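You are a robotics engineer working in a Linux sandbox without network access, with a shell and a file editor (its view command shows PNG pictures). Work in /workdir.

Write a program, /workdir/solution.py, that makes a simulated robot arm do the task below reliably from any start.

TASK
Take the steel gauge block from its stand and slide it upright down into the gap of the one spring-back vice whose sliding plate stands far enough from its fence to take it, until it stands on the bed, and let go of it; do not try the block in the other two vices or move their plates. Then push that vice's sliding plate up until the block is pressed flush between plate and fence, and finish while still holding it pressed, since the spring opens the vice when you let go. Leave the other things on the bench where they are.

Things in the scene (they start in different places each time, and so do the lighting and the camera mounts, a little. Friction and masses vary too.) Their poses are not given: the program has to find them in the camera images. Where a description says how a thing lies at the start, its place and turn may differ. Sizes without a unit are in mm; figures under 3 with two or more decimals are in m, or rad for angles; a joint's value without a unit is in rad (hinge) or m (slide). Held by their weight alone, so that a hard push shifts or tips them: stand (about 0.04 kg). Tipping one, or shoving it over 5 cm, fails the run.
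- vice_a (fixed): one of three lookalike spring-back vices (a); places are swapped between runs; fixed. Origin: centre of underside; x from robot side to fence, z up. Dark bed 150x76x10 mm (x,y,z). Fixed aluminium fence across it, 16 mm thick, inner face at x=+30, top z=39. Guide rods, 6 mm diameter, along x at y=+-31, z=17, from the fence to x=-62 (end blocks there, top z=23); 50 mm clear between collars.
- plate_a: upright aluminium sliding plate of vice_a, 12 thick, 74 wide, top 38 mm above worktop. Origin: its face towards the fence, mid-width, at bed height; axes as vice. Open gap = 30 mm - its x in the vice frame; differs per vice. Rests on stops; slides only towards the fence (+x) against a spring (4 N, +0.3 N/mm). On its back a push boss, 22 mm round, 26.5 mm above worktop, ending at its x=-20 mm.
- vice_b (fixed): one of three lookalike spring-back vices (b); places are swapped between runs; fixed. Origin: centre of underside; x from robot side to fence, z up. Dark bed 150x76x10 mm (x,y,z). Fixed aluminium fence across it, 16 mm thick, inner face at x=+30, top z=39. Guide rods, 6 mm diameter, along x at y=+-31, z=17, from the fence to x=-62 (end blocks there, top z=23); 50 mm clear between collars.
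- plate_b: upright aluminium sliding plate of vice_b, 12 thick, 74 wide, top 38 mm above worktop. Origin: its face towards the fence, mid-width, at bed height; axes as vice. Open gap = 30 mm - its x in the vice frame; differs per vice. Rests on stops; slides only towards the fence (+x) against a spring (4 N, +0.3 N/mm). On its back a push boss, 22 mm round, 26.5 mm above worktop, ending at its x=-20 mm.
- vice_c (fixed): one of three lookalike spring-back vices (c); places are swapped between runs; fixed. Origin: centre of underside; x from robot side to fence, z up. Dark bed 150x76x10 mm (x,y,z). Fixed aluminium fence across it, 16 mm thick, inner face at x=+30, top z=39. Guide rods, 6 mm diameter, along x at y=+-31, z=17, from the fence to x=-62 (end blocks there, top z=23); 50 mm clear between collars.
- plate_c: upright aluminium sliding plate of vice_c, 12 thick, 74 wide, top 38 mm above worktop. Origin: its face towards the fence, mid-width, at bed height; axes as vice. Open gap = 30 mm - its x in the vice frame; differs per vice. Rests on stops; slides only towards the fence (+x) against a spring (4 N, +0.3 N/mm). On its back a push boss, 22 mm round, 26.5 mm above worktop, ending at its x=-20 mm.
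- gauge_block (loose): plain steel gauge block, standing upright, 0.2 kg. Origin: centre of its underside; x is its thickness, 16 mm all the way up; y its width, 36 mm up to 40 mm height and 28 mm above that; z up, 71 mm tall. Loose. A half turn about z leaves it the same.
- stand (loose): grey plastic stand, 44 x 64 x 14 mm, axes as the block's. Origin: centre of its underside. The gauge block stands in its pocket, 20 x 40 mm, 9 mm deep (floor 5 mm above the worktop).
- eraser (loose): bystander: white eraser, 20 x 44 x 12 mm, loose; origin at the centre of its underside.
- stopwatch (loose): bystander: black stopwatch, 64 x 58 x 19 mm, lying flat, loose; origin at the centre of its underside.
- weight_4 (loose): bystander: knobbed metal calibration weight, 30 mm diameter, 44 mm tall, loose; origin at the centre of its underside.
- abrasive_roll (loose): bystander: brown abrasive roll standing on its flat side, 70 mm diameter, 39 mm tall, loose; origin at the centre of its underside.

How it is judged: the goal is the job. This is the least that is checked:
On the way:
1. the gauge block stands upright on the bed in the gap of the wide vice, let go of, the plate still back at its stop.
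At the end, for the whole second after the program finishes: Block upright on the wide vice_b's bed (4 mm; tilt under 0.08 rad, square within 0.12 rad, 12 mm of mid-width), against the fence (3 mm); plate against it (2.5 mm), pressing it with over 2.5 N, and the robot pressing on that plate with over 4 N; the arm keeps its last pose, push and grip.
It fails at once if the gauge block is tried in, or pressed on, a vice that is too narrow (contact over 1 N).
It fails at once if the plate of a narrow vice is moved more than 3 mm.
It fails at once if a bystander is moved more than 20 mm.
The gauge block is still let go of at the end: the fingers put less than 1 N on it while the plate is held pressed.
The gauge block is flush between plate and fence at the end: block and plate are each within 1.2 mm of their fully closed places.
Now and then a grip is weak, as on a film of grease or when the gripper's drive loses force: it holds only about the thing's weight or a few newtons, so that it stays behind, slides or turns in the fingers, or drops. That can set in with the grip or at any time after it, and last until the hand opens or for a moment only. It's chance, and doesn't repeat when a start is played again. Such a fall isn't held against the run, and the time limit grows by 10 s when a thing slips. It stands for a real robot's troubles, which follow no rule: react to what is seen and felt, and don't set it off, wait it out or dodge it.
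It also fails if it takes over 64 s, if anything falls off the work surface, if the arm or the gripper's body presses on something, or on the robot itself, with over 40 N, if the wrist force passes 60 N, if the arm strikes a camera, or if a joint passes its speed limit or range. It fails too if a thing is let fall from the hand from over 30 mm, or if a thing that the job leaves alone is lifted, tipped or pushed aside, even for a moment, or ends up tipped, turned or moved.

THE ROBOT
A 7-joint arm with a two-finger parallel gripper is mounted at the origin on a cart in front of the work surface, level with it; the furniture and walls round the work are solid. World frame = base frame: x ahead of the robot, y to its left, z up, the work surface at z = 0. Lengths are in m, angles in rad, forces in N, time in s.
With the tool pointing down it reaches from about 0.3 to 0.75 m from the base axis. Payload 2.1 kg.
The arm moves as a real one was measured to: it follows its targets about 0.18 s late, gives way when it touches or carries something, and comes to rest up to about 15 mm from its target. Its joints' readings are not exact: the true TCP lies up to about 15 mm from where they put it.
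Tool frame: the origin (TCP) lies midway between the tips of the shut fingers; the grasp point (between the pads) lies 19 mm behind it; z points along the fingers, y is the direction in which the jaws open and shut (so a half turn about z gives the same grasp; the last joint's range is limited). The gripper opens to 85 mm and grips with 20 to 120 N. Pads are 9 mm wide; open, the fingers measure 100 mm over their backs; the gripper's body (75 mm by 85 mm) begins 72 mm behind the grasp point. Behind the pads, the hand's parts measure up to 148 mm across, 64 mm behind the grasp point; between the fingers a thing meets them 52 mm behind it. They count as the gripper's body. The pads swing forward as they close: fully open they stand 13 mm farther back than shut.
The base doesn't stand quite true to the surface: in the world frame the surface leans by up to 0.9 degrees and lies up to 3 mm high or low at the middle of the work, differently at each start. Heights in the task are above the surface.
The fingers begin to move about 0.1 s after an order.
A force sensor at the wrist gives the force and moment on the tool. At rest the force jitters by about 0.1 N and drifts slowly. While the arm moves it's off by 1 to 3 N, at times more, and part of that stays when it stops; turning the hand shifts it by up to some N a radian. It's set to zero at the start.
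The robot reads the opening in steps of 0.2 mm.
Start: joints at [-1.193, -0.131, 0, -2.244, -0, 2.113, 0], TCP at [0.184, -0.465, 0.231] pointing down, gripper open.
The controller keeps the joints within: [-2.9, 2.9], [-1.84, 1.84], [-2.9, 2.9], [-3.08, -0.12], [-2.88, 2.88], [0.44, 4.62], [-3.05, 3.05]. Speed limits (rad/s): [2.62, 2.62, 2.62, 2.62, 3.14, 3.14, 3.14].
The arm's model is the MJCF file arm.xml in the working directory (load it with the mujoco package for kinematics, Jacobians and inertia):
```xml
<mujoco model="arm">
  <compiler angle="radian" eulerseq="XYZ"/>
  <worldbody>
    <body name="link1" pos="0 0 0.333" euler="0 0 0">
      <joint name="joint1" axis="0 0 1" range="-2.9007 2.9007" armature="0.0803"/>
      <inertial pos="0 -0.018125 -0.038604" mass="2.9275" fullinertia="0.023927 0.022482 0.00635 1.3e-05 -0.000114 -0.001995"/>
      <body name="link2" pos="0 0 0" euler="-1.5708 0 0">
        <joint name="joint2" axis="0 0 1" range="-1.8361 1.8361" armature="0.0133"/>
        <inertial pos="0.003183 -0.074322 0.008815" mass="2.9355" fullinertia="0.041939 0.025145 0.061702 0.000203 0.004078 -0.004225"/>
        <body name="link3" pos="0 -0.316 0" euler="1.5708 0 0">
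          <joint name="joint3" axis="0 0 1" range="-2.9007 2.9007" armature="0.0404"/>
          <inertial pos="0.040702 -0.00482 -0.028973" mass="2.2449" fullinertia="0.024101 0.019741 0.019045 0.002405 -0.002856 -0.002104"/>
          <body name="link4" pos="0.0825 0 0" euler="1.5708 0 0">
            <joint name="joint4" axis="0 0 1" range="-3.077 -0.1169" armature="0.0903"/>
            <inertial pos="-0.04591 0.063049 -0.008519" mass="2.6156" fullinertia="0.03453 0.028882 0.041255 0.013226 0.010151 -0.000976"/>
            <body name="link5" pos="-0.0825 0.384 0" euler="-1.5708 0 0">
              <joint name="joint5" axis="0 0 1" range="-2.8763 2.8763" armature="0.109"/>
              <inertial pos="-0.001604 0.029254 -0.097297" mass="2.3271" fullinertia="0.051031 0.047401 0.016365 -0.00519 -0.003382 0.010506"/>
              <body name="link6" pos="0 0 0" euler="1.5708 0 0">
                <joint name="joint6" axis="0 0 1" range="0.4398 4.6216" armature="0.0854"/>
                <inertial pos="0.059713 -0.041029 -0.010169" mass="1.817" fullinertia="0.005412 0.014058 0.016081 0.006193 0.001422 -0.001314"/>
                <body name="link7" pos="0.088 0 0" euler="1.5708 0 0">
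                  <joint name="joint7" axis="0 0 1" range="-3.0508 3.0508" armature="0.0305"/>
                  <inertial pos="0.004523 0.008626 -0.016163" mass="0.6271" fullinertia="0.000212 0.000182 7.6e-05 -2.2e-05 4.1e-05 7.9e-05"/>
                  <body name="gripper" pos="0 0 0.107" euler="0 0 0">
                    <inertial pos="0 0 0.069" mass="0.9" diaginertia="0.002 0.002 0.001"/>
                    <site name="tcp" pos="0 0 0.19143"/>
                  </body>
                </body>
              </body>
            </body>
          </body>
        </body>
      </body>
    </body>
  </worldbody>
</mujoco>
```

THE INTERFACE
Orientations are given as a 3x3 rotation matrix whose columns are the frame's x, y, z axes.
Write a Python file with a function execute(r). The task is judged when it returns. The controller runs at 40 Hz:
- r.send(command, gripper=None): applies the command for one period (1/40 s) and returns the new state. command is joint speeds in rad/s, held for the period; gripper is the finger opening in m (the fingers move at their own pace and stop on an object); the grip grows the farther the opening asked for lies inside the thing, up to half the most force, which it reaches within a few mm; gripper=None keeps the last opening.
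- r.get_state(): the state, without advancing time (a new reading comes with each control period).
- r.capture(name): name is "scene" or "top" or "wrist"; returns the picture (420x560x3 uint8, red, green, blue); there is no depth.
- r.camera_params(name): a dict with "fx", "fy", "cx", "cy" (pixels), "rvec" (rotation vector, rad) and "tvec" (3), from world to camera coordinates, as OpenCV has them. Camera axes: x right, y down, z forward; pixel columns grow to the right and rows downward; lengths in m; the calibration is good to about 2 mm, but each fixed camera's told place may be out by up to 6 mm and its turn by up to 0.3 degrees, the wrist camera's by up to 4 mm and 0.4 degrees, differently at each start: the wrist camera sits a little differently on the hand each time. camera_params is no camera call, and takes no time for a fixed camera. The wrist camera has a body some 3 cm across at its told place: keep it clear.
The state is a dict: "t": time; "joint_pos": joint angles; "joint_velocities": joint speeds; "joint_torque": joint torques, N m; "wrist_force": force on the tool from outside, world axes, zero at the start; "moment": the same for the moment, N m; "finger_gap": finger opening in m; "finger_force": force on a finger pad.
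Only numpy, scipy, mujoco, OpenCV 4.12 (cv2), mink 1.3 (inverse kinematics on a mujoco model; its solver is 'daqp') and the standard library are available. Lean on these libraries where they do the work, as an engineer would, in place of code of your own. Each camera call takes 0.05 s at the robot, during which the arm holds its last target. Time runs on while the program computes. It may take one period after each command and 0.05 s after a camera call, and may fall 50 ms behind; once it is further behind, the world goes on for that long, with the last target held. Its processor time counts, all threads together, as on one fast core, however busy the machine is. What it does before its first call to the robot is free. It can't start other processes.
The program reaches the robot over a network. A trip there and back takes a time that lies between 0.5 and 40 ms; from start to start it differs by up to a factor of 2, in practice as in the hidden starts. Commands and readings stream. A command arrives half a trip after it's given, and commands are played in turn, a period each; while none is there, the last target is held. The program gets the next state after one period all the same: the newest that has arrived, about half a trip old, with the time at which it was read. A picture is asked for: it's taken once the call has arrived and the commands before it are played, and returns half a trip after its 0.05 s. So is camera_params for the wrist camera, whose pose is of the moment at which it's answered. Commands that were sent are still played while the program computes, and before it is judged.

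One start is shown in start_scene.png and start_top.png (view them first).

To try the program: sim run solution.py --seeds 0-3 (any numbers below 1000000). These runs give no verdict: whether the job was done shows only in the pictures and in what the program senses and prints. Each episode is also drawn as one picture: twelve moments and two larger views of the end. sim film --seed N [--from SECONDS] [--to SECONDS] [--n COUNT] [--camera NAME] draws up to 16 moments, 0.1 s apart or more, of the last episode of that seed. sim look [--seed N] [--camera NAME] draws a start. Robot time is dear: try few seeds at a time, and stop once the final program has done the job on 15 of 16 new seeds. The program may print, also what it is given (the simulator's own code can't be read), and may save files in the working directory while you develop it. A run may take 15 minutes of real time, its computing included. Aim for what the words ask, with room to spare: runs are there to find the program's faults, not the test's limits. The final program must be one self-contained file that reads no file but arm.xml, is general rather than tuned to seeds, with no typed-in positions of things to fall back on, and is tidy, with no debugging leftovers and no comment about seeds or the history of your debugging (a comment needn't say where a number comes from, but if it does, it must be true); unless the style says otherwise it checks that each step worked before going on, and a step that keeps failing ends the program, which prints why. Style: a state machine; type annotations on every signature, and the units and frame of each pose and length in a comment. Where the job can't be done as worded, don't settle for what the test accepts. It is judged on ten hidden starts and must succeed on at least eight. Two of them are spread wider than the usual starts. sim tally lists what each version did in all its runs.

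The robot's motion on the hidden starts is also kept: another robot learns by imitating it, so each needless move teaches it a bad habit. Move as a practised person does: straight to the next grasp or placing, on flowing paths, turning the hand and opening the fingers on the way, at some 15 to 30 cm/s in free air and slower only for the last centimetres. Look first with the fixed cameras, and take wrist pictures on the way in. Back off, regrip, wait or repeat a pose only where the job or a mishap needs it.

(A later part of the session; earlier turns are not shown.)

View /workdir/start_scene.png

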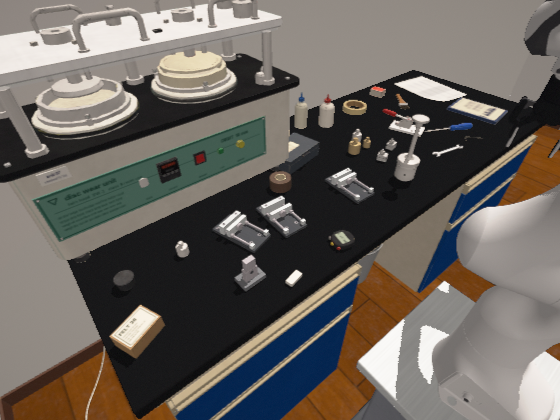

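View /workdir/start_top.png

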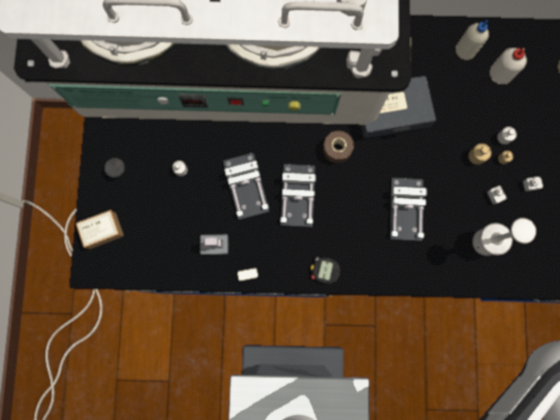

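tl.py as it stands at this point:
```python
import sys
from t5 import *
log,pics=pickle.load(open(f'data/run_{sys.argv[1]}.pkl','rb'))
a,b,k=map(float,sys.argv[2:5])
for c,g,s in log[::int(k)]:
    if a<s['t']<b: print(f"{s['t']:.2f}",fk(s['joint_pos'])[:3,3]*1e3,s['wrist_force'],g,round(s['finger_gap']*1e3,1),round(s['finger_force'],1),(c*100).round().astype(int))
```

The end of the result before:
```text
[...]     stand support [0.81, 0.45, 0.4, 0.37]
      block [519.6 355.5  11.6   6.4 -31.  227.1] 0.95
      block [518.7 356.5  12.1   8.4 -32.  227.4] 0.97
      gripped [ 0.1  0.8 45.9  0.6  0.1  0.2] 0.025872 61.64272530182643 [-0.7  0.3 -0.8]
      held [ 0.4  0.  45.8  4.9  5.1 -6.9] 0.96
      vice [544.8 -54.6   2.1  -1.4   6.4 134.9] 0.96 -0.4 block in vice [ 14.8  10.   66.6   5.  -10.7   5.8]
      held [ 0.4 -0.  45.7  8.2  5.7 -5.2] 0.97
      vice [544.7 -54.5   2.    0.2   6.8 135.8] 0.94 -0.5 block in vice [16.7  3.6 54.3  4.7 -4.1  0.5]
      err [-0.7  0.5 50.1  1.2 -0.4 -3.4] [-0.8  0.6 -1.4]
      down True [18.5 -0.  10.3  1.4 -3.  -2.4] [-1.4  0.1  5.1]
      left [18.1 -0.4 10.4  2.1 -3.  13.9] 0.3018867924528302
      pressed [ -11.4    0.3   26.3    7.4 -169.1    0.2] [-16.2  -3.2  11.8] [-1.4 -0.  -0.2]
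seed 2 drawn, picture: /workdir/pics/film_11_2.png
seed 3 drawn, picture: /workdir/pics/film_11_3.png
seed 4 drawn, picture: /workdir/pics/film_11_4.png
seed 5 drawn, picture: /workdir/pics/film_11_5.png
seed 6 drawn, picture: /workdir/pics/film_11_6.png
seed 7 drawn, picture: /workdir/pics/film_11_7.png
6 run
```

```bash
cd /workdir; python tl.py 92f4 5.2 7 1; python tl.py 74df 5.0 15 2; sim film --seed 3 --from 5.5 --to 7 --n 12 --camera wrist
```

View /workdir/pics/film_11_3.png

View /workdir/data/fit_74df.png

```text
5.22 [573.1 294.4  52.9] [-0.6 -0.6 -0.5] 0.056 56.0 0.0 [0 2 0 1 0 0 0]
5.25 [573.1 294.2  52.6] [-0.4 -0.3 -0.5] 0.016 56.0 0.0 [0 2 0 1 0 0 0]
5.28 [573.2 294.1  52.5] [-0.4  0.1 -0.8] 0.016 56.0 0.0 [0 2 0 1 0 1 0]
5.30 [573.2 293.9  52.4] [-0.4  0.1 -0.7] 0.016 56.0 0.0 [0 1 0 1 0 1 0]
5.33 [573.3 293.7  52.4] [-0.3 -0.  -0.3] 0.016 56.0 0.0 [1 1 0 1 0 1 1]
5.35 [573.3 293.6  52.4] [-0.2  0.2 -0.4] 0.016 53.5 0.0 [1 1 0 1 0 0 0]
5.38 [573.4 293.5  52.4] [-0.3  0.  -0.3] 0.016 50.0 0.0 [0 0 0 0 0 0 1]
5.40 [573.5 293.4  52.4] [-0.4  0.1 -0.3] 0.016 46.3 0.0 [ 0  1  0  0 -1  0  0]
5.42 [573.5 293.3  52.4] [-0.5  0.1 -0.3] 0.016 42.6 0.0 [1 0 0 0 0 0 1]
5.45 [573.5 293.2  52.3] [-0.3  0.  -0.3] 0.016 38.9 0.0 [0 1 0 1 0 0 0]
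5.47 [573.5 293.2  52.4] [-0.5  0.  -0.6] 0.016 35.0 0.0 [0 0 0 1 0 0 0]
5.50 [573.6 293.2  52.4] [-0.6  0.  -0.5] 0.016 31.3 0.0 [0 1 0 0 0 0 0]
5.53 [573.7 293.4  52.4] [-1.1 -3.1  7.4] 0.016 27.6 6.9 [0 1 0 0 0 0 0]
5.55 [574.  293.3  52.9] [ 0.8 -0.3 -1.5] 0.016 25.7 61.2 [ 0  0  0  1  0 -2  0]
5.58 [574.1 293.4  53.1] [-0.   0.1 -1.1] 0.016 25.7 61.2 [-1  3  1  1  2 -1  0]
5.60 [574.1 293.3  52.9] [-1.9 -1.1  6. ] 0.016 25.7 62.6 [ 0  1  0  0  1 -1  0]
5.62 [574.1 293.3  52.8] [-0.9 -0.2 -1. ] 0.016 25.7 61.4 [0 0 0 1 0 0 0]
5.65 [574.1 293.2  52.9] [-0.6 -0.3  1.9] 0.016 25.7 61.9 [ 0  0  0  0  1 -1  0]
5.67 [574.1 293.2  52.9] [-0.6 -0.6  2.9] 0.016 25.7 61.8 [  0  -8   0  -1   1 -10  -1]
5.70 [574.1 293.3  52.9] [-0.8 -0.2  0.9] 0.016 25.7 61.8 [  0 -22   0  -2   3 -26  -4]
5.72 [574.2 293.2  52.9] [-0.5 -0.2  1.4] 0.016 25.7 61.7 [ -1 -26  -1   3   9 -32 -11]
5.75 [574.2 293.2  52.9] [-0.3  0.1  1.6] 0.016 25.7 61.7 [  0 -28  -2  11  16 -41 -22]
5.78 [574.1 293.3  52.9] [ 0.4  0.5 -1.7] 0.016 26.2 50.8 [ -1 -31  -4  14  26 -46 -35]
5.80 [574.1 293.3  52.9] [-1.1 -0.9  0.2] 0.016 27.3 20.3 [  0 -34  -7  15  35 -51 -43]
5.83 [574.2 293.2  52.9] [-0.   0.2 -2.4] 0.016 27.3 19.5 [  1 -26  -7  19  35 -43 -43]
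5.85 [574.3 293.2  53.3] [-0.5 -0.1 -2.5] 0.016 27.5 15.3 [  1 -21  -8  22  35 -41 -42]
5.88 [574.5 293.2  53.9] [-0.9  0.8 -3. ] 0.016 27.5 15.1 [  2 -30  -9   6  35 -38 -40]
5.90 [574.5 293.1  54.9] [-1.8  0.7 -3.1] 0.016 27.5 14.7 [  5 -31  -4   5   9 -39  -4]
5.92 [574.7 293.1  56.5] [-2.   1.4 -3.3] 0.016 27.5 14.1 [  5 -28  -4   8   2 -40  -1]
5.95 [575.  293.   58.6] [-0.5  0.4 -2.9] 0.016 27.5 13.4 [  6 -26  -4   9   1 -41  -1]
5.97 [575.3 292.9  61.4] [-0.2  1.3 -3. ] 0.016 27.5 12.5 [  7 -23  -4  11   1 -41  -1]
6.00 [575.6 292.8  64.5] [-2.2 -0.1 -3.5] 0.016 27.5 11.4 [  7 -19  -5  12   2 -40  -1]
6.03 [575.8 292.7  68.3] [-1.6 -0.6 -3. ] 0.016 27.5 10.2 [  8 -16  -5  13   1 -37  -1]
6.05 [576.  292.5  72.4] [-1.4 -1.1 -1. ] 0.016 27.5 8.7 [  7 -13  -6  12   1 -34  -1]
6.08 [576.1 292.4  76.8] [-0.4 -1.  -1.4] 0.016 27.5 6.6 [  4 -12  -4  10   2 -29  -3]
6.10 [576.1 292.3  81.5] [-0.2 -0.9 -0.5] 0.016 25.9 0.0 [-11 -12   4   5   2 -23  -6]
6.12 [576.1 292.2  86.3] [-0.2 -1.8 -1.3] 0.016 19.9 0.0 [-17 -14   6  -2   4 -17  -9]
5.03 [484.6 248.9  54.4] [ 1.6 -0.  -0. ] 0.016 56.0 0.0 [0 0 0 0 0 0 0]
5.08 [484.6 248.9  54.4] [ 1.7  0.2 -0.2] 0.016 50.0 0.0 [0 0 0 0 0 0 1]
5.13 [484.6 248.7  54.3] [1.7 0.1 0. ] 0.016 42.6 0.0 [0 0 0 0 0 0 0]
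5.18 [484.7 248.6  54.4] [ 1.7 -0.1 -0.3] 0.016 35.0 0.0 [0 0 0 0 0 0 0]
5.23 [484.8 248.5  54.4] [ 1.8 -2.1  3.4] 0.016 27.6 6.1 [0 0 0 0 0 0 0]
5.28 [485.3 248.5  54.9] [ 1.9  0.1 -0.7] 0.016 25.9 60.8 [ 0  2  0  0  1 -1  0]
5.33 [485.2 248.4  54.7] [ 1.6 -0.5 -0.5] 0.016 25.9 60.9 [ 0 -1  0  0  0  0  0]
5.38 [485.2 248.5  54.7] [ 1.4 -0.1  2. ] 0.016 25.9 61.2 [  0 -11   0  -2   0 -12   0]
5.43 [485.3 248.5  54.8] [1.3 0.  1.1] 0.016 25.9 61.2 [  0 -31  -1   4   8 -35 -10]
5.48 [485.2 248.5  54.8] [ 1.6 -0.1  1. ] 0.016 25.9 61.2 [ -1 -40  -3  11  24 -50 -30]
5.53 [485.3 248.5  54.9] [ 1.5 -0.3 -2.8] 0.016 25.9 60.8 [  0 -33  -6  16  35 -46 -43]
5.58 [485.5 248.4  55.7] [ 1.9  0.6 -2.9] 0.016 25.9 60.8 [  2 -41  -8   2  35 -43 -43]
5.63 [485.7 248.1  58. ] [ 1.9  0.3 -3.7] 0.016 25.9 60.8 [  6 -36  -4   8   1 -48   0]
5.68 [486.  247.5  62.4] [ 2.1 -0.3 -3. ] 0.016 25.9 60.8 [  7 -29  -4  13   0 -49   0]
5.73 [486.2 246.8  68.8] [ 3.  -1.2 -2.3] 0.016 25.9 60.8 [  7 -20  -4  16   1 -45   0]
5.78 [486.4 246.3  77. ] [ 1.4 -1.3 -1.5] 0.016 25.9 60.8 [  0 -13  -1  14   2 -36  -3]
5.83 [486.4 246.   86.3] [ 1.1 -1.8 -2.4] 0.016 25.9 60.8 [-14  -9  -1   8   4 -23 -10]
5.88 [486.3 245.8  95.8] [ 0.2 -1.3 -2.2] 0.016 25.9 60.8 [-21  -8  -3   0   5 -10 -16]
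5.93 [486.3 245.3 104.5] [ 1.  -0.4 -2.4] 0.016 25.9 60.8 [-26  -8  -4  -7   5   0 -21]
5.98 [486.5 243.9 111.8] [ 1.4 -0.4 -1.4] 0.016 25.9 60.7 [-32 -22   2 -31   3  15 -24]
6.03 [487.3 241.  117.2] [ 1.  -0.2 -1.8] 0.016 25.9 60.7 [-39 -27   5 -41   2  32 -27]
6.08 [489.  236.4 120.9] [ 0.2  0.9 -0.4] 0.016 27.3 19.6 [-49 -29   4 -35   1  25 -34]
6.13 [491.9 230.3 123.2] [ 1.4  1.3 -2.9] 0.016 25.3 66.8 [-55  -8   4 -22   1  26 -36]
6.18 [494.8 222.1 124.1] [ 0.6  1.5 -1.9] 0.016 25.3 66.6 [-56   1   6  -7   0   5 -34]
6.23 [497.7 211.5 124. ] [ 1.1  1.1 -2.1] 0.016 25.3 66.6 [-55   3   6  -1   0   4 -34]
6.28 [500.8 199.1 123.1] [-0.9  0.2 -2. ] 0.016 25.3 66.6 [-54   5   5   5   0   0 -33]
6.33 [504.2 185.7 121.9] [-1.1  0.6 -2.8] 0.016 25.3 66.7 [-55  23   2  21   2  -2 -34]
6.38 [508.  171.6 120.5] [ 3.3 -0.6 -3.5] 0.016 25.3 66.7 [-55  36   0  44   3 -13 -36]
6.43 [511.9 157.4 119.7] [-0.5 -0.2 -5.4] 0.016 25.3 66.7 [-55  39   1  47   3 -14 -35]
6.48 [515.9 143.2 119.4] [ 0.1 -0.5 -2.3] 0.016 25.3 66.7 [-55  25   1  44   2 -31 -35]
6.53 [519.9 129.  119.3] [ 3.2  0.1 -3.5] 0.016 25.3 66.7 [-54  17   2  28   1 -24 -34]
6.58 [524.1 115.  119.3] [ 0.5  0.8 -3.3] 0.016 25.3 66.7 [-54  19   2  31   1 -24 -33]
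6.63 [528.9 101.3 119.5] [ 1.6 -0.1 -2.7] 0.016 25.3 66.7 [-54  19   3  23   0  -7 -32]
6.68 [533.7  87.6 119.6] [-0.  -0.6 -2.5] 0.016 25.3 66.7 [-54  20   3  24   1  -7 -32]
6.73 [538.4  74.  119.7] [ 0.2  3.  -2.6] 0.016 25.3 66.7 [-54  21   3  26   1  -7 -32]
6.78 [543.   60.3 119.5] [ 1.  -0.2 -5.2] 0.016 25.3 66.7 [-54  23   4  29   1  -7 -32]
6.83 [547.2  46.7 119. ] [ 2.6  0.7 -2.8] 0.016 25.3 66.7 [-53  25   4  33   1  -8 -31]
6.88 [551.4  33.  118.4] [ 2.2  1.9 -1.9] 0.016 25.3 66.7 [-53  26   4  37   1 -10 -30]
6.93 [555.5  19.1 117.8] [ 4.1  2.7 -0.4] 0.016 25.3 66.7 [-49  28   0  40   1 -12 -29]
6.98 [559.7   5.4 117.2] [ 4.7  0.4 -1.7] 0.016 25.3 66.7 [-47  30   0  44   1 -14 -28]
7.03 [563.8  -8.6 116.6] [ 2.1 -0.3 -2.4] 0.016 25.3 66.7 [-46  32   0  47   1 -15 -27]
7.08 [568.  -22.4 116.2] [ 1.1 -0.  -4.2] 0.016 25.3 66.7 [-45  34   0  49   0 -16 -26]
7.13 [572.4 -36.4 116.1] [ 2.2 -0.9 -3.5] 0.016 25.3 66.7 [-44  36   0  52   0 -17 -25]
7.18 [576.6 -50.2 115.9] [ 1.5 -1.1 -2.3] 0.016 25.3 66.7 [-44  38  -1  55   0 -17 -24]
7.23 [580.9 -64.1 115.8] [ 0.5 -1.7 -2.3] 0.016 25.3 66.7 [-43  40   0  58   0 -19 -23]
7.28 [585.2 -77.9 115.7] [ 2.7 -0.2 -1.1] 0.016 25.3 66.7 [-41  41   0  61   0 -20 -22]
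7.33 [589.5 -91.7 115.5] [ 3.1  0.6 -1.2] 0.016 25.3 66.7 [-37  39   0  59  -1 -20 -19]
7.38 [ 593.7 -105.6  115.2] [ 0.6 -1.9 -2. ] 0.016 25.3 66.7 [-28  31   0  50  -3 -18 -13]
7.43 [ 597.9 -119.1  114.9] [ 1.  -0.  -2.9] 0.016 25.3 66.7 [-21  22  -2  38  -3 -15  -9]
7.48 [ 601.9 -132.1  114.4] [ 0.9 -1.5 -1.1] 0.016 25.3 66.7 [-15  13  -3  25  -2 -10  -6]
7.53 [ 605.6 -144.1  114. ] [ 2.1 -0.8 -1.7] 0.016 25.3 66.7 [-10   5  -2  12  -7  -6  -2]
7.58 [ 608.8 -154.3  113.7] [ 0.8 -2.2 -2. ] 0.016 25.3 66.8 [ -6  -1  -1   1 -15  -1   3]
7.63 [ 611.4 -162.7  113.4] [ 1.3 -0.3 -1.7] 0.016 25.3 66.8 [ -3  -6   1  -6 -18   2   5]
7.68 [ 613.4 -169.   113.2] [ 2.6 -1.5 -1.5] 0.016 25.3 66.8 [ -2  -7   1  -9 -18   3   6]
7.73 [ 614.7 -173.2  113.1] [ 1.8 -2.2 -2. ] 0.016 25.3 66.8 [ -3  -5   1  -7 -14   4   4]
7.83 [ 615.9 -176.1  113.2] [ 1.8 -1.  -2.7] 0.016 25.3 66.8 [ -1  -7   1 -13  -3   7   4]
7.88 [ 616.  -175.8  113.5] [ 2.5 -0.6 -1.9] 0.016 25.3 66.8 [-6  6 -2 -2  3 15 -8]
7.93 [ 616.3 -175.1  113.5] [ 1.3  0.5 -2.3] 0.016 25.3 66.8 [-2 11 -3  0  0 22 -2]
7.98 [ 616.4 -174.4  113.4] [ 1.5  0.6 -2.3] 0.016 25.3 66.8 [-1 16 -4  5 -1 23 -1]
8.03 [ 616.3 -174.4  113.2] [ 1.6  0.3 -1.6] 0.016 25.3 66.8 [ 0 20 -3 18 -3  7 -2]
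8.08 [ 616.1 -174.8  112.5] [ 1.1 -0.4 -2.4] 0.016 25.3 66.8 [ 0 21 -3 20 -5 10 -3]
8.13 [ 616.3 -175.8  111.4] [ 0.7 -0.5 -2.4] 0.016 25.3 66.8 [ 1 12 -1 15 -5  6 -2]
8.18 [ 617.3 -177.   110. ] [ 1.  -1.4 -2.5] 0.016 25.3 66.8 [ 0  6  1 10 -5  3 -1]
8.23 [ 618.9 -178.6  108.3] [ 1.7 -0.4 -1.8] 0.016 25.3 66.8 [ 0  1  2  4 -5  1  0]
8.28 [ 620.8 -180.2  106.9] [ 1.6 -0.1 -1.8] 0.016 25.3 66.8 [-1 -3  3 -1 -3  0  1]
8.33 [ 622.7 -181.6  105.8] [ 1.1  0.4 -2.9] 0.016 25.3 66.8 [-2 -3  3 -4 -1  0  1]
8.43 [ 625.4 -183.1  104.5] [ 0.9 -0.4 -2.5] 0.016 25.3 66.8 [-4  1  3 -6  3  2 -1]
8.48 [ 626.1 -183.4  104.3] [ 0.8 -0.2 -2.2] 0.016 25.3 66.8 [ -2 -12   1 -27   1  11  -1]
8.53 [ 626.4 -183.5  104.3] [ 1.2 -0.5 -2.2] 0.016 25.3 66.8 [ -2 -25  -1 -37   0  15  -2]
8.58 [ 626.3 -183.5  104.2] [ 1.3 -0.5 -2.3] 0.016 25.3 66.8 [  0 -23  -1 -36  -1  15  -1]
8.63 [ 626.3 -183.5  104.2] [ 1.1 -0.5 -2.4] 0.016 25.3 66.8 [ 0 22  0  9 -1  8 -1]
8.68 [ 626.3 -183.7  104.2] [ 1.5 -0.4 -2.1] 0.016 25.3 66.8 [ 0 29  0 14 -1 10  0]
8.73 [ 625.9 -183.9  103.7] [ 1.3 -0.3 -1.8] 0.016 25.3 66.8 [ 0 16  0  5 -1 11  0]
8.78 [ 625.7 -184.   102.6] [ 1.5  0.1 -1.1] 0.016 25.3 66.8 [ 0  1  0 -1  0  5  0]
8.83 [ 625.6 -184.2  100.5] [ 1.1  0.4 -2.2] 0.016 25.3 66.8 [ 0  1  0 -5  0  9  0]
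8.88 [ 625.8 -184.4   97.9] [ 1.3 -0.  -1.7] 0.016 25.3 66.8 [ 0  3  0 -4  0 10  0]
8.93 [ 626.  -184.6   95.2] [ 2.   0.3 -2. ] 0.016 25.3 66.8 [ 0  4  0 -5  0 10  0]
8.98 [ 626.4 -184.8   92.6] [ 2.1 -0.  -2.7] 0.016 25.3 66.8 [ 0  4  0 -5  0 10  0]
9.03 [ 626.7 -184.9   90.1] [ 1.4 -0.3 -2.2] 0.016 25.3 66.8 [ 0  5  0 -5  0 10  0]
9.08 [ 626.8 -184.9   87.8] [ 1.4 -0.7 -1.1] 0.016 25.3 66.8 [ 0  6  0 -4  0  9  0]
9.13 [ 626.8 -184.9   85.6] [ 1.6 -1.1 -1. ] 0.016 25.3 66.8 [ 0  6  0 -3  0  9  0]
9.18 [ 626.7 -184.9   83.5] [ 0.5  0.2 -1.4] 0.016 25.3 66.8 [ 0  6  0 -2  0  9  0]
9.23 [ 626.4 -184.8   81.4] [ 1.8 -1.  -2.1] 0.016 25.3 66.8 [ 0  6  0 -2  0  8  0]
9.28 [ 626.3 -184.8   79.4] [ 2.1 -0.7 -2.5] 0.016 25.3 66.8 [ 0  6  0 -1  0  7  0]
9.33 [ 626.1 -184.8   77.4] [ 1.5 -0.2 -1.7] 0.016 25.3 66.8 [ 0  5  0 -1  0  6  0]
9.38 [ 626.  -184.8   75.5] [ 1.1 -0.3 -2. ] 0.016 25.3 66.8 [ 0  4  0 -1  0  5  0]
9.43 [ 625.9 -184.8   73.6] [ 0.8  0.2 -2.4] 0.016 25.3 66.8 [ 0  4  0 -1  0  4  0]
9.48 [ 625.8 -185.    71.9] [ 1.6 -0.3 -1.7] 0.016 25.3 66.8 [ 0  3  0 -1  0  3  0]
9.53 [ 625.8 -185.    70.5] [ 1.3 -0.6 -1.7] 0.016 25.3 66.8 [0 3 0 0 0 3 0]
9.58 [ 625.8 -185.    69.1] [ 1.4 -0.6 -1.6] 0.016 25.3 66.8 [0 3 0 0 0 3 0]
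9.63 [ 625.8 -185.    67.9] [ 1.7 -0.3 -1.9] 0.016 25.3 66.8 [ 0  3  0 -1  0  3  0]
9.68 [ 625.7 -185.    66.9] [ 1.4 -0.6 -1.7] 0.016 25.3 66.8 [0 3 0 0 0 3 0]
9.73 [ 625.7 -185.1   66. ] [ 1.2 -0.7 -2. ] 0.016 25.3 66.8 [ 0  2  0 -1  0  3  0]
9.78 [ 625.7 -185.    65.2] [ 1.4 -0.7 -1.8] 0.016 25.3 66.8 [ 0  2  0 -1  0  3  0]
9.83 [ 625.7 -185.    64.5] [ 1.6 -0.7 -2.3] 0.016 25.3 66.8 [0 2 0 0 0 3 0]
9.88 [ 625.8 -185.    64. ] [ 0.5 -0.5  1.3] 0.016 25.3 67.4 [0 3 0 0 0 3 0]
9.93 [ 626.2 -185.2   64.1] [ 1.2 -0.5 -0.1] 0.016 25.3 66.9 [ 0  4  0 -1  0  2  0]
9.98 [ 626.2 -185.2   64. ] [ 1.2 -0.6 -0.3] 0.016 25.3 66.9 [0 5 0 0 0 4 0]
10.03 [ 626.2 -185.2   64. ] [ 1.  -0.2  0.3] 0.016 25.3 67.0 [ 0  5  0 -1  0  5  0]
10.08 [ 626.2 -185.2   64. ] [0.8 0.  1.1] 0.016 25.3 67.0 [ 0  6  0 -1  0  6  0]
10.13 [ 626.2 -185.2   63.9] [0.6 0.1 2.3] 0.016 25.3 67.1 [0 6 0 0 0 6 0]
10.18 [ 626.2 -185.2   63.9] [0.4 0.3 3.5] 0.016 25.3 67.3 [ 0  7  0 -1  0  7  0]
10.23 [ 626.3 -185.2   63.9] [0.4 0.5 4.2] 0.046 25.3 67.5 [  0 -28   0  -6   0 -25   0]
10.28 [ 626.4 -185.3   63.8] [ 0.4 -0.   4.3] 0.046 25.3 67.6 [  0 -30  -1  12   6 -43  -3]
10.33 [ 626.3 -185.3   63.6] [ 0.7 -0.5 -0.9] 0.046 31.3 0.0 [  1  14  -3  24   8 -29  -3]
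10.38 [ 626.3 -185.4   63.7] [ 1.2 -0.2 -0.1] 0.046 38.9 0.0 [ 2 46 -2 28  3  0 -1]
10.43 [ 626.3 -185.5   63.9] [ 0.8 -0.4  0.7] 0.046 45.4 0.0 [  0 -32   0 -37   2  17  -1]
10.48 [ 626.2 -185.6   63.7] [ 0.8 -0.5 -0.1] 0.046 45.9 0.0 [ -1 -52  -2 -73  20  45  -9]
10.53 [ 626.  -185.8   63.5] [ 1.1 -0.5 -0.2] 0.046 45.9 0.0 [  -2  -67   -4 -105   30   63  -15]
10.58 [ 625.7 -185.9   63.4] [ 2.1 -0.6 -0.2] 0.046 45.9 0.0 [  -4  -65   -1 -106   16   71  -12]
10.63 [ 624.7 -186.2   63.2] [ 1.7 -1.  -0.3] 0.046 45.9 0.0 [  -4  -70    2 -119    5   89  -10]
10.68 [ 622.6 -186.6   62.9] [ 1.9 -1.1  0.5] 0.046 45.9 0.0 [  -5  -68    3 -121    8  100  -13]
10.73 [ 619.4 -186.8   62.7] [ 2.2 -2.4 -1.1] 0.046 45.9 0.0 [  -5  -58    3 -109   11  101  -15]
10.78 [ 615.3 -186.5   62.7] [ 1.9 -1.5 -1.3] 0.046 45.9 0.0 [ -4 -42   2 -87  12  92 -15]
10.83 [ 610.2 -185.8   63. ] [ 2.5 -1.2 -1.1] 0.046 45.9 0.0 [ -3 -25   2 -60  12  76 -15]
10.88 [ 604.8 -184.7   63.4] [ 0.1 -0.8  0.2] 0.046 45.9 0.0 [ -2  -7   1 -32  11  55 -13]
10.93 [ 599.2 -183.3   63.9] [ 1.4  0.1 -0.1] 0.046 45.9 0.0 [  0  10  -2  -8   8  34 -10]
10.98 [ 594.  -182.    64.2] [1.4 1.2 0.3] 0.046 45.9 0.0 [ 5 22 -7 10  5 17 -6]
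11.03 [ 589.3 -180.7   64.2] [0.7 0.4 1.5] 0.046 45.9 0.0 [  7  27 -10  19   2   5  -3]
11.08 [ 585.6 -179.8   63.6] [-0.1  0.6  1.4] 0.046 45.9 0.0 [  7  41 -10  30   0   2   0]
11.18 [ 581.4 -178.9   60.1] [ 0.5 -1.3 -0.6] 0.0 45.9 0.0 [ 2 31 -2 17 -1  7  1]
11.23 [ 580.3 -178.7   58.1] [ 0.3 -0.2  0.4] 0.0 45.9 0.0 [-4 27  3 10 -1 13  0]
11.28 [ 579.8 -178.7   56.3] [ 0.6 -0.5  0.4] 0.0 40.1 0.0 [ 0 21  1  5  0 18 -1]
11.33 [ 579.6 -178.8   54.1] [ 0.5 -0.7 -0.2] 0.0 32.6 0.0 [-1 14  1  1  1 15 -1]
11.38 [ 579.4 -179.    51.2] [-0.3  0.6  0.2] 0.0 25.2 0.0 [-1 11  1  0  1 14 -2]
11.43 [ 579.4 -179.1   47.9] [ 1.  -0.1 -0.2] 0.0 17.6 0.0 [ 0 13  1  7  1  8 -1]
11.48 [ 579.4 -179.2   44.4] [ 2.3  0.1 -1.2] 0.0 10.0 0.0 [ 0 13  0 13  1  2 -1]
11.53 [ 579.5 -179.4   41. ] [ 1.1  0.4 -0.8] 0.0 2.6 0.0 [ 0 12  0 14  1 -2  0]
11.58 [ 579.5 -179.4   37.7] [ 1.2 -0.3 -1.3] 0.0 0.0 0.0 [ 0  9  0 12  0 -4  0]
11.63 [ 579.5 -179.4   35. ] [ 1.3 -0.9 -1.1] 0.0 0.0 0.0 [ 0  5  0  8  0 -4  0]
11.68 [ 579.5 -179.5   32.8] [ 1.2 -0.2 -0.6] 0.0 0.0 0.0 [ 5  8 -3 11  0 -5  3]
11.73 [ 579.7 -179.6   31.4] [ 1.2  0.1 -0.4] 0.0 0.0 0.0 [ 14   9  -7  21 -19 -24  39]
11.78 [ 580.  -179.6   30.6] [ 1.1 -0.4 -0.4] 0.0 0.0 0.0 [ 13  10  -7  23 -34 -25  46]
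11.83 [ 581.  -179.9   30.4] [ 0.4 -0.4 -0.1] 0.0 0.0 0.0 [  9  13  -3  24 -36 -20  45]
11.88 [ 582.4 -180.3   30.6] [-0.4 -0.8  0.7] 0.0 0.0 0.0 [  0  10   1  17 -15  -9   9]
11.93 [ 584.2 -180.5   31. ] [ 0.6 -0.9  1. ] 0.0 0.0 0.0 [ 1  8  0 12 -1 -6  3]
11.98 [ 586.2 -180.3   31.3] [ 1.4 -0.5  0.6] 0.0 0.0 0.0 [ 1 10 -1 13 -1 -3  3]
12.03 [ 588.2 -180.1   31.7] [ 1.3 -1.2  0.1] 0.0 0.0 0.0 [ 1 10 -1 13 -1 -2  3]
12.08 [ 590.1 -179.8   31.7] [-2.3 -1.8  2.7] 0.0 -0.0 2.3 [ 1 10 -1 14  0 -3  3]
12.13 [ 590.5 -180.    31.5] [-2.7  0.2  3.9] 0.0 -0.0 2.2 [ 1  6 -1  6 -1  6  3]
12.18 [ 590.8 -180.    31.6] [-2.9  0.1  2.8] 0.0 -0.0 2.1 [ 1  7 -1  6 -1  8  3]
12.23 [ 591.1 -180.1   31.6] [-3.2  0.5  2.6] 0.0 -0.0 2.3 [ 1  6  0  6 -1  9  3]
12.28 [ 591.8 -180.3   31.6] [-3.5  1.2  3.3] 0.0 -0.0 2.4 [ 1  8 -1  9 -1  4  3]
12.33 [ 592.7 -180.4   31.6] [-3.6  0.6  4.4] 0.0 -0.0 2.5 [ 1  8 -1 11 -1  0  3]
12.38 [ 593.6 -180.5   31.5] [-4.3  0.3  5.4] 0.0 -0.0 3.0 [ 1  9  0 12 -1 -1  3]
12.43 [ 594.5 -180.6   31.5] [-5.   0.5  4.4] 0.0 -0.0 3.0 [ 1  9 -1 12 -1 -2  2]
12.48 [ 595.5 -180.7   31.5] [-5.2  0.9  4.6] 0.0 -0.0 3.2 [ 1  9  0 13 -1 -3  2]
12.53 [ 596.6 -180.8   31.5] [-5.2  0.3  5. ] 0.0 -0.0 3.4 [ 1  9  0 13 -1 -3  2]
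12.58 [ 597.7 -181.    31.5] [-6.   1.3  5.8] 0.0 -0.0 4.1 [ 1  9  0 13 -1 -3  2]
12.63 [ 597.8 -181.1   31.5] [-7.9  1.5  6.5] 0.0 -0.0 4.9 [ 0  4  0  4 -1  7  1]
12.68 [ 597.8 -181.    31.6] [-8.7  1.6  8.1] 0.0 -0.0 5.6 [ 0  2  0 -3 -1 13  1]
12.73 [ 597.8 -181.1   31.5] [-9.1  1.6  6.9] 0.0 -0.0 5.4 [ 1  3  0  0  0 12  1]
12.78 [ 597.8 -181.1   31.5] [-10.7   1.9   9.7] 0.0 -0.0 6.5 [ 0  1  1  4  0 -2  1]
12.83 [ 597.8 -181.1   31.5] [-10.5   1.9   8.9] 0.0 -0.0 6.3 [ 0  3  0  6  0 -2  1]
12.88 [ 597.8 -181.1   31.5] [-10.6   1.9   8.7] 0.0 -0.0 6.3 [ 0  3  0  5  0 -2  1]
12.93 [ 597.8 -181.1   31.5] [-11.1   1.8   8.9] 0.0 -0.0 6.5 [ 0  4  0  7  0 -3  1]
12.98 [ 597.8 -181.2   31.6] [-11.3   1.9   9.2] 0.0 -0.0 6.6 [ 0  3  0  5  0 -2  1]
13.03 [ 597.9 -181.2   31.6] [-11.6   2.    9.3] 0.0 -0.0 6.8 [ 0  3  0  5  0 -2  1]
13.08 [ 597.9 -181.2   31.6] [-12.2   2.1   9.3] 0.0 -0.0 7.0 [ 0  2  0  4  0 -2  0]
13.13 [ 597.9 -181.2   31.6] [-12.4   1.8   9.1] 0.0 -0.0 7.1 [ 0  1  0  3  0 -1  0]
13.18 [ 597.9 -181.1   31.6] [-12.3   1.9   9.5] 0.0 -0.0 7.3 [ 0  2  0  4  0 -2  0]
13.23 [ 597.8 -181.2   31.6] [-12.8   2.2   9.6] 0.0 -0.0 7.4 [ 0  2  0  4  0 -2  0]
13.28 [ 597.9 -181.2   31.7] [-13.    2.4   9.9] 0.0 -0.0 7.5 [ 0  2  0  4  0 -2  0]
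13.33 [ 597.8 -181.2   31.6] [-13.6   2.3  10. ] 0.0 -0.0 7.6 [ 0  2  0  4  0 -2  0]
13.38 [ 597.9 -181.2   31.7] [-13.7   2.5  10. ] 0.0 -0.0 7.8 [ 0  2  0  4  0 -2  0]
13.43 [ 597.8 -181.2   31.6] [-13.6   2.5  10.1] 0.0 -0.0 7.9 [ 0  2  0  4  0 -2  0]
13.48 [ 597.8 -181.2   31.7] [-14.    2.3  10.2] 0.0 -0.0 8.0 [ 0  2  0  4  0 -2  0]
13.53 [ 597.9 -181.2   31.7] [-14.2   2.3  10.2] 0.0 -0.0 8.1 [ 0  2  0  4  0 -2  0]
13.58 [ 597.8 -181.2   31.7] [-14.4   2.5  10.4] 0.0 -0.0 8.3 [ 0  2  0  4  0 -2  0]
13.63 [ 597.8 -181.2   31.6] [-14.6   2.5  10.5] 0.0 -0.0 8.4 [ 0  2  0  4  0 -2  0]
13.68 [ 597.8 -181.2   31.7] [-15.    2.7  10.7] 0.0 -0.0 8.5 [ 0  2  0  4  0 -2  0]
13.73 [ 597.8 -181.2   31.7] [-15.1   2.5  10.7] 0.0 -0.0 8.6 [-1 -5  0 -7  0  2  0]
13.78 [ 597.8 -181.2   31.7] [-15.2   2.5  10.9] 0.0 -0.0 8.7 [-1 -5  1 -7  0  2  0]
13.83 [ 597.8 -181.3   31.7] [-14.6   2.4  10.4] 0.0 -0.0 8.5 [0 2 0 2 0 0 0]
13.88 [ 597.8 -181.2   31.7] [-14.7   2.4  10.6] 0.0 -0.0 8.5 [0 0 0 0 0 0 0]
13.93 [ 597.8 -181.2   31.7] [-14.8   2.5  10.6] 0.0 -0.0 8.5 [0 0 0 0 0 0 0]
13.98 [ 597.8 -181.2   31.7] [-14.8   2.4  10.7] 0.0 -0.0 8.5 [0 0 0 0 0 0 0]
14.03 [ 597.8 -181.2   31.7] [-14.8   2.4  10.6] 0.0 -0.0 8.5 [0 0 0 0 0 0 0]
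picture: /workdir/pics/part_0_3.png
```

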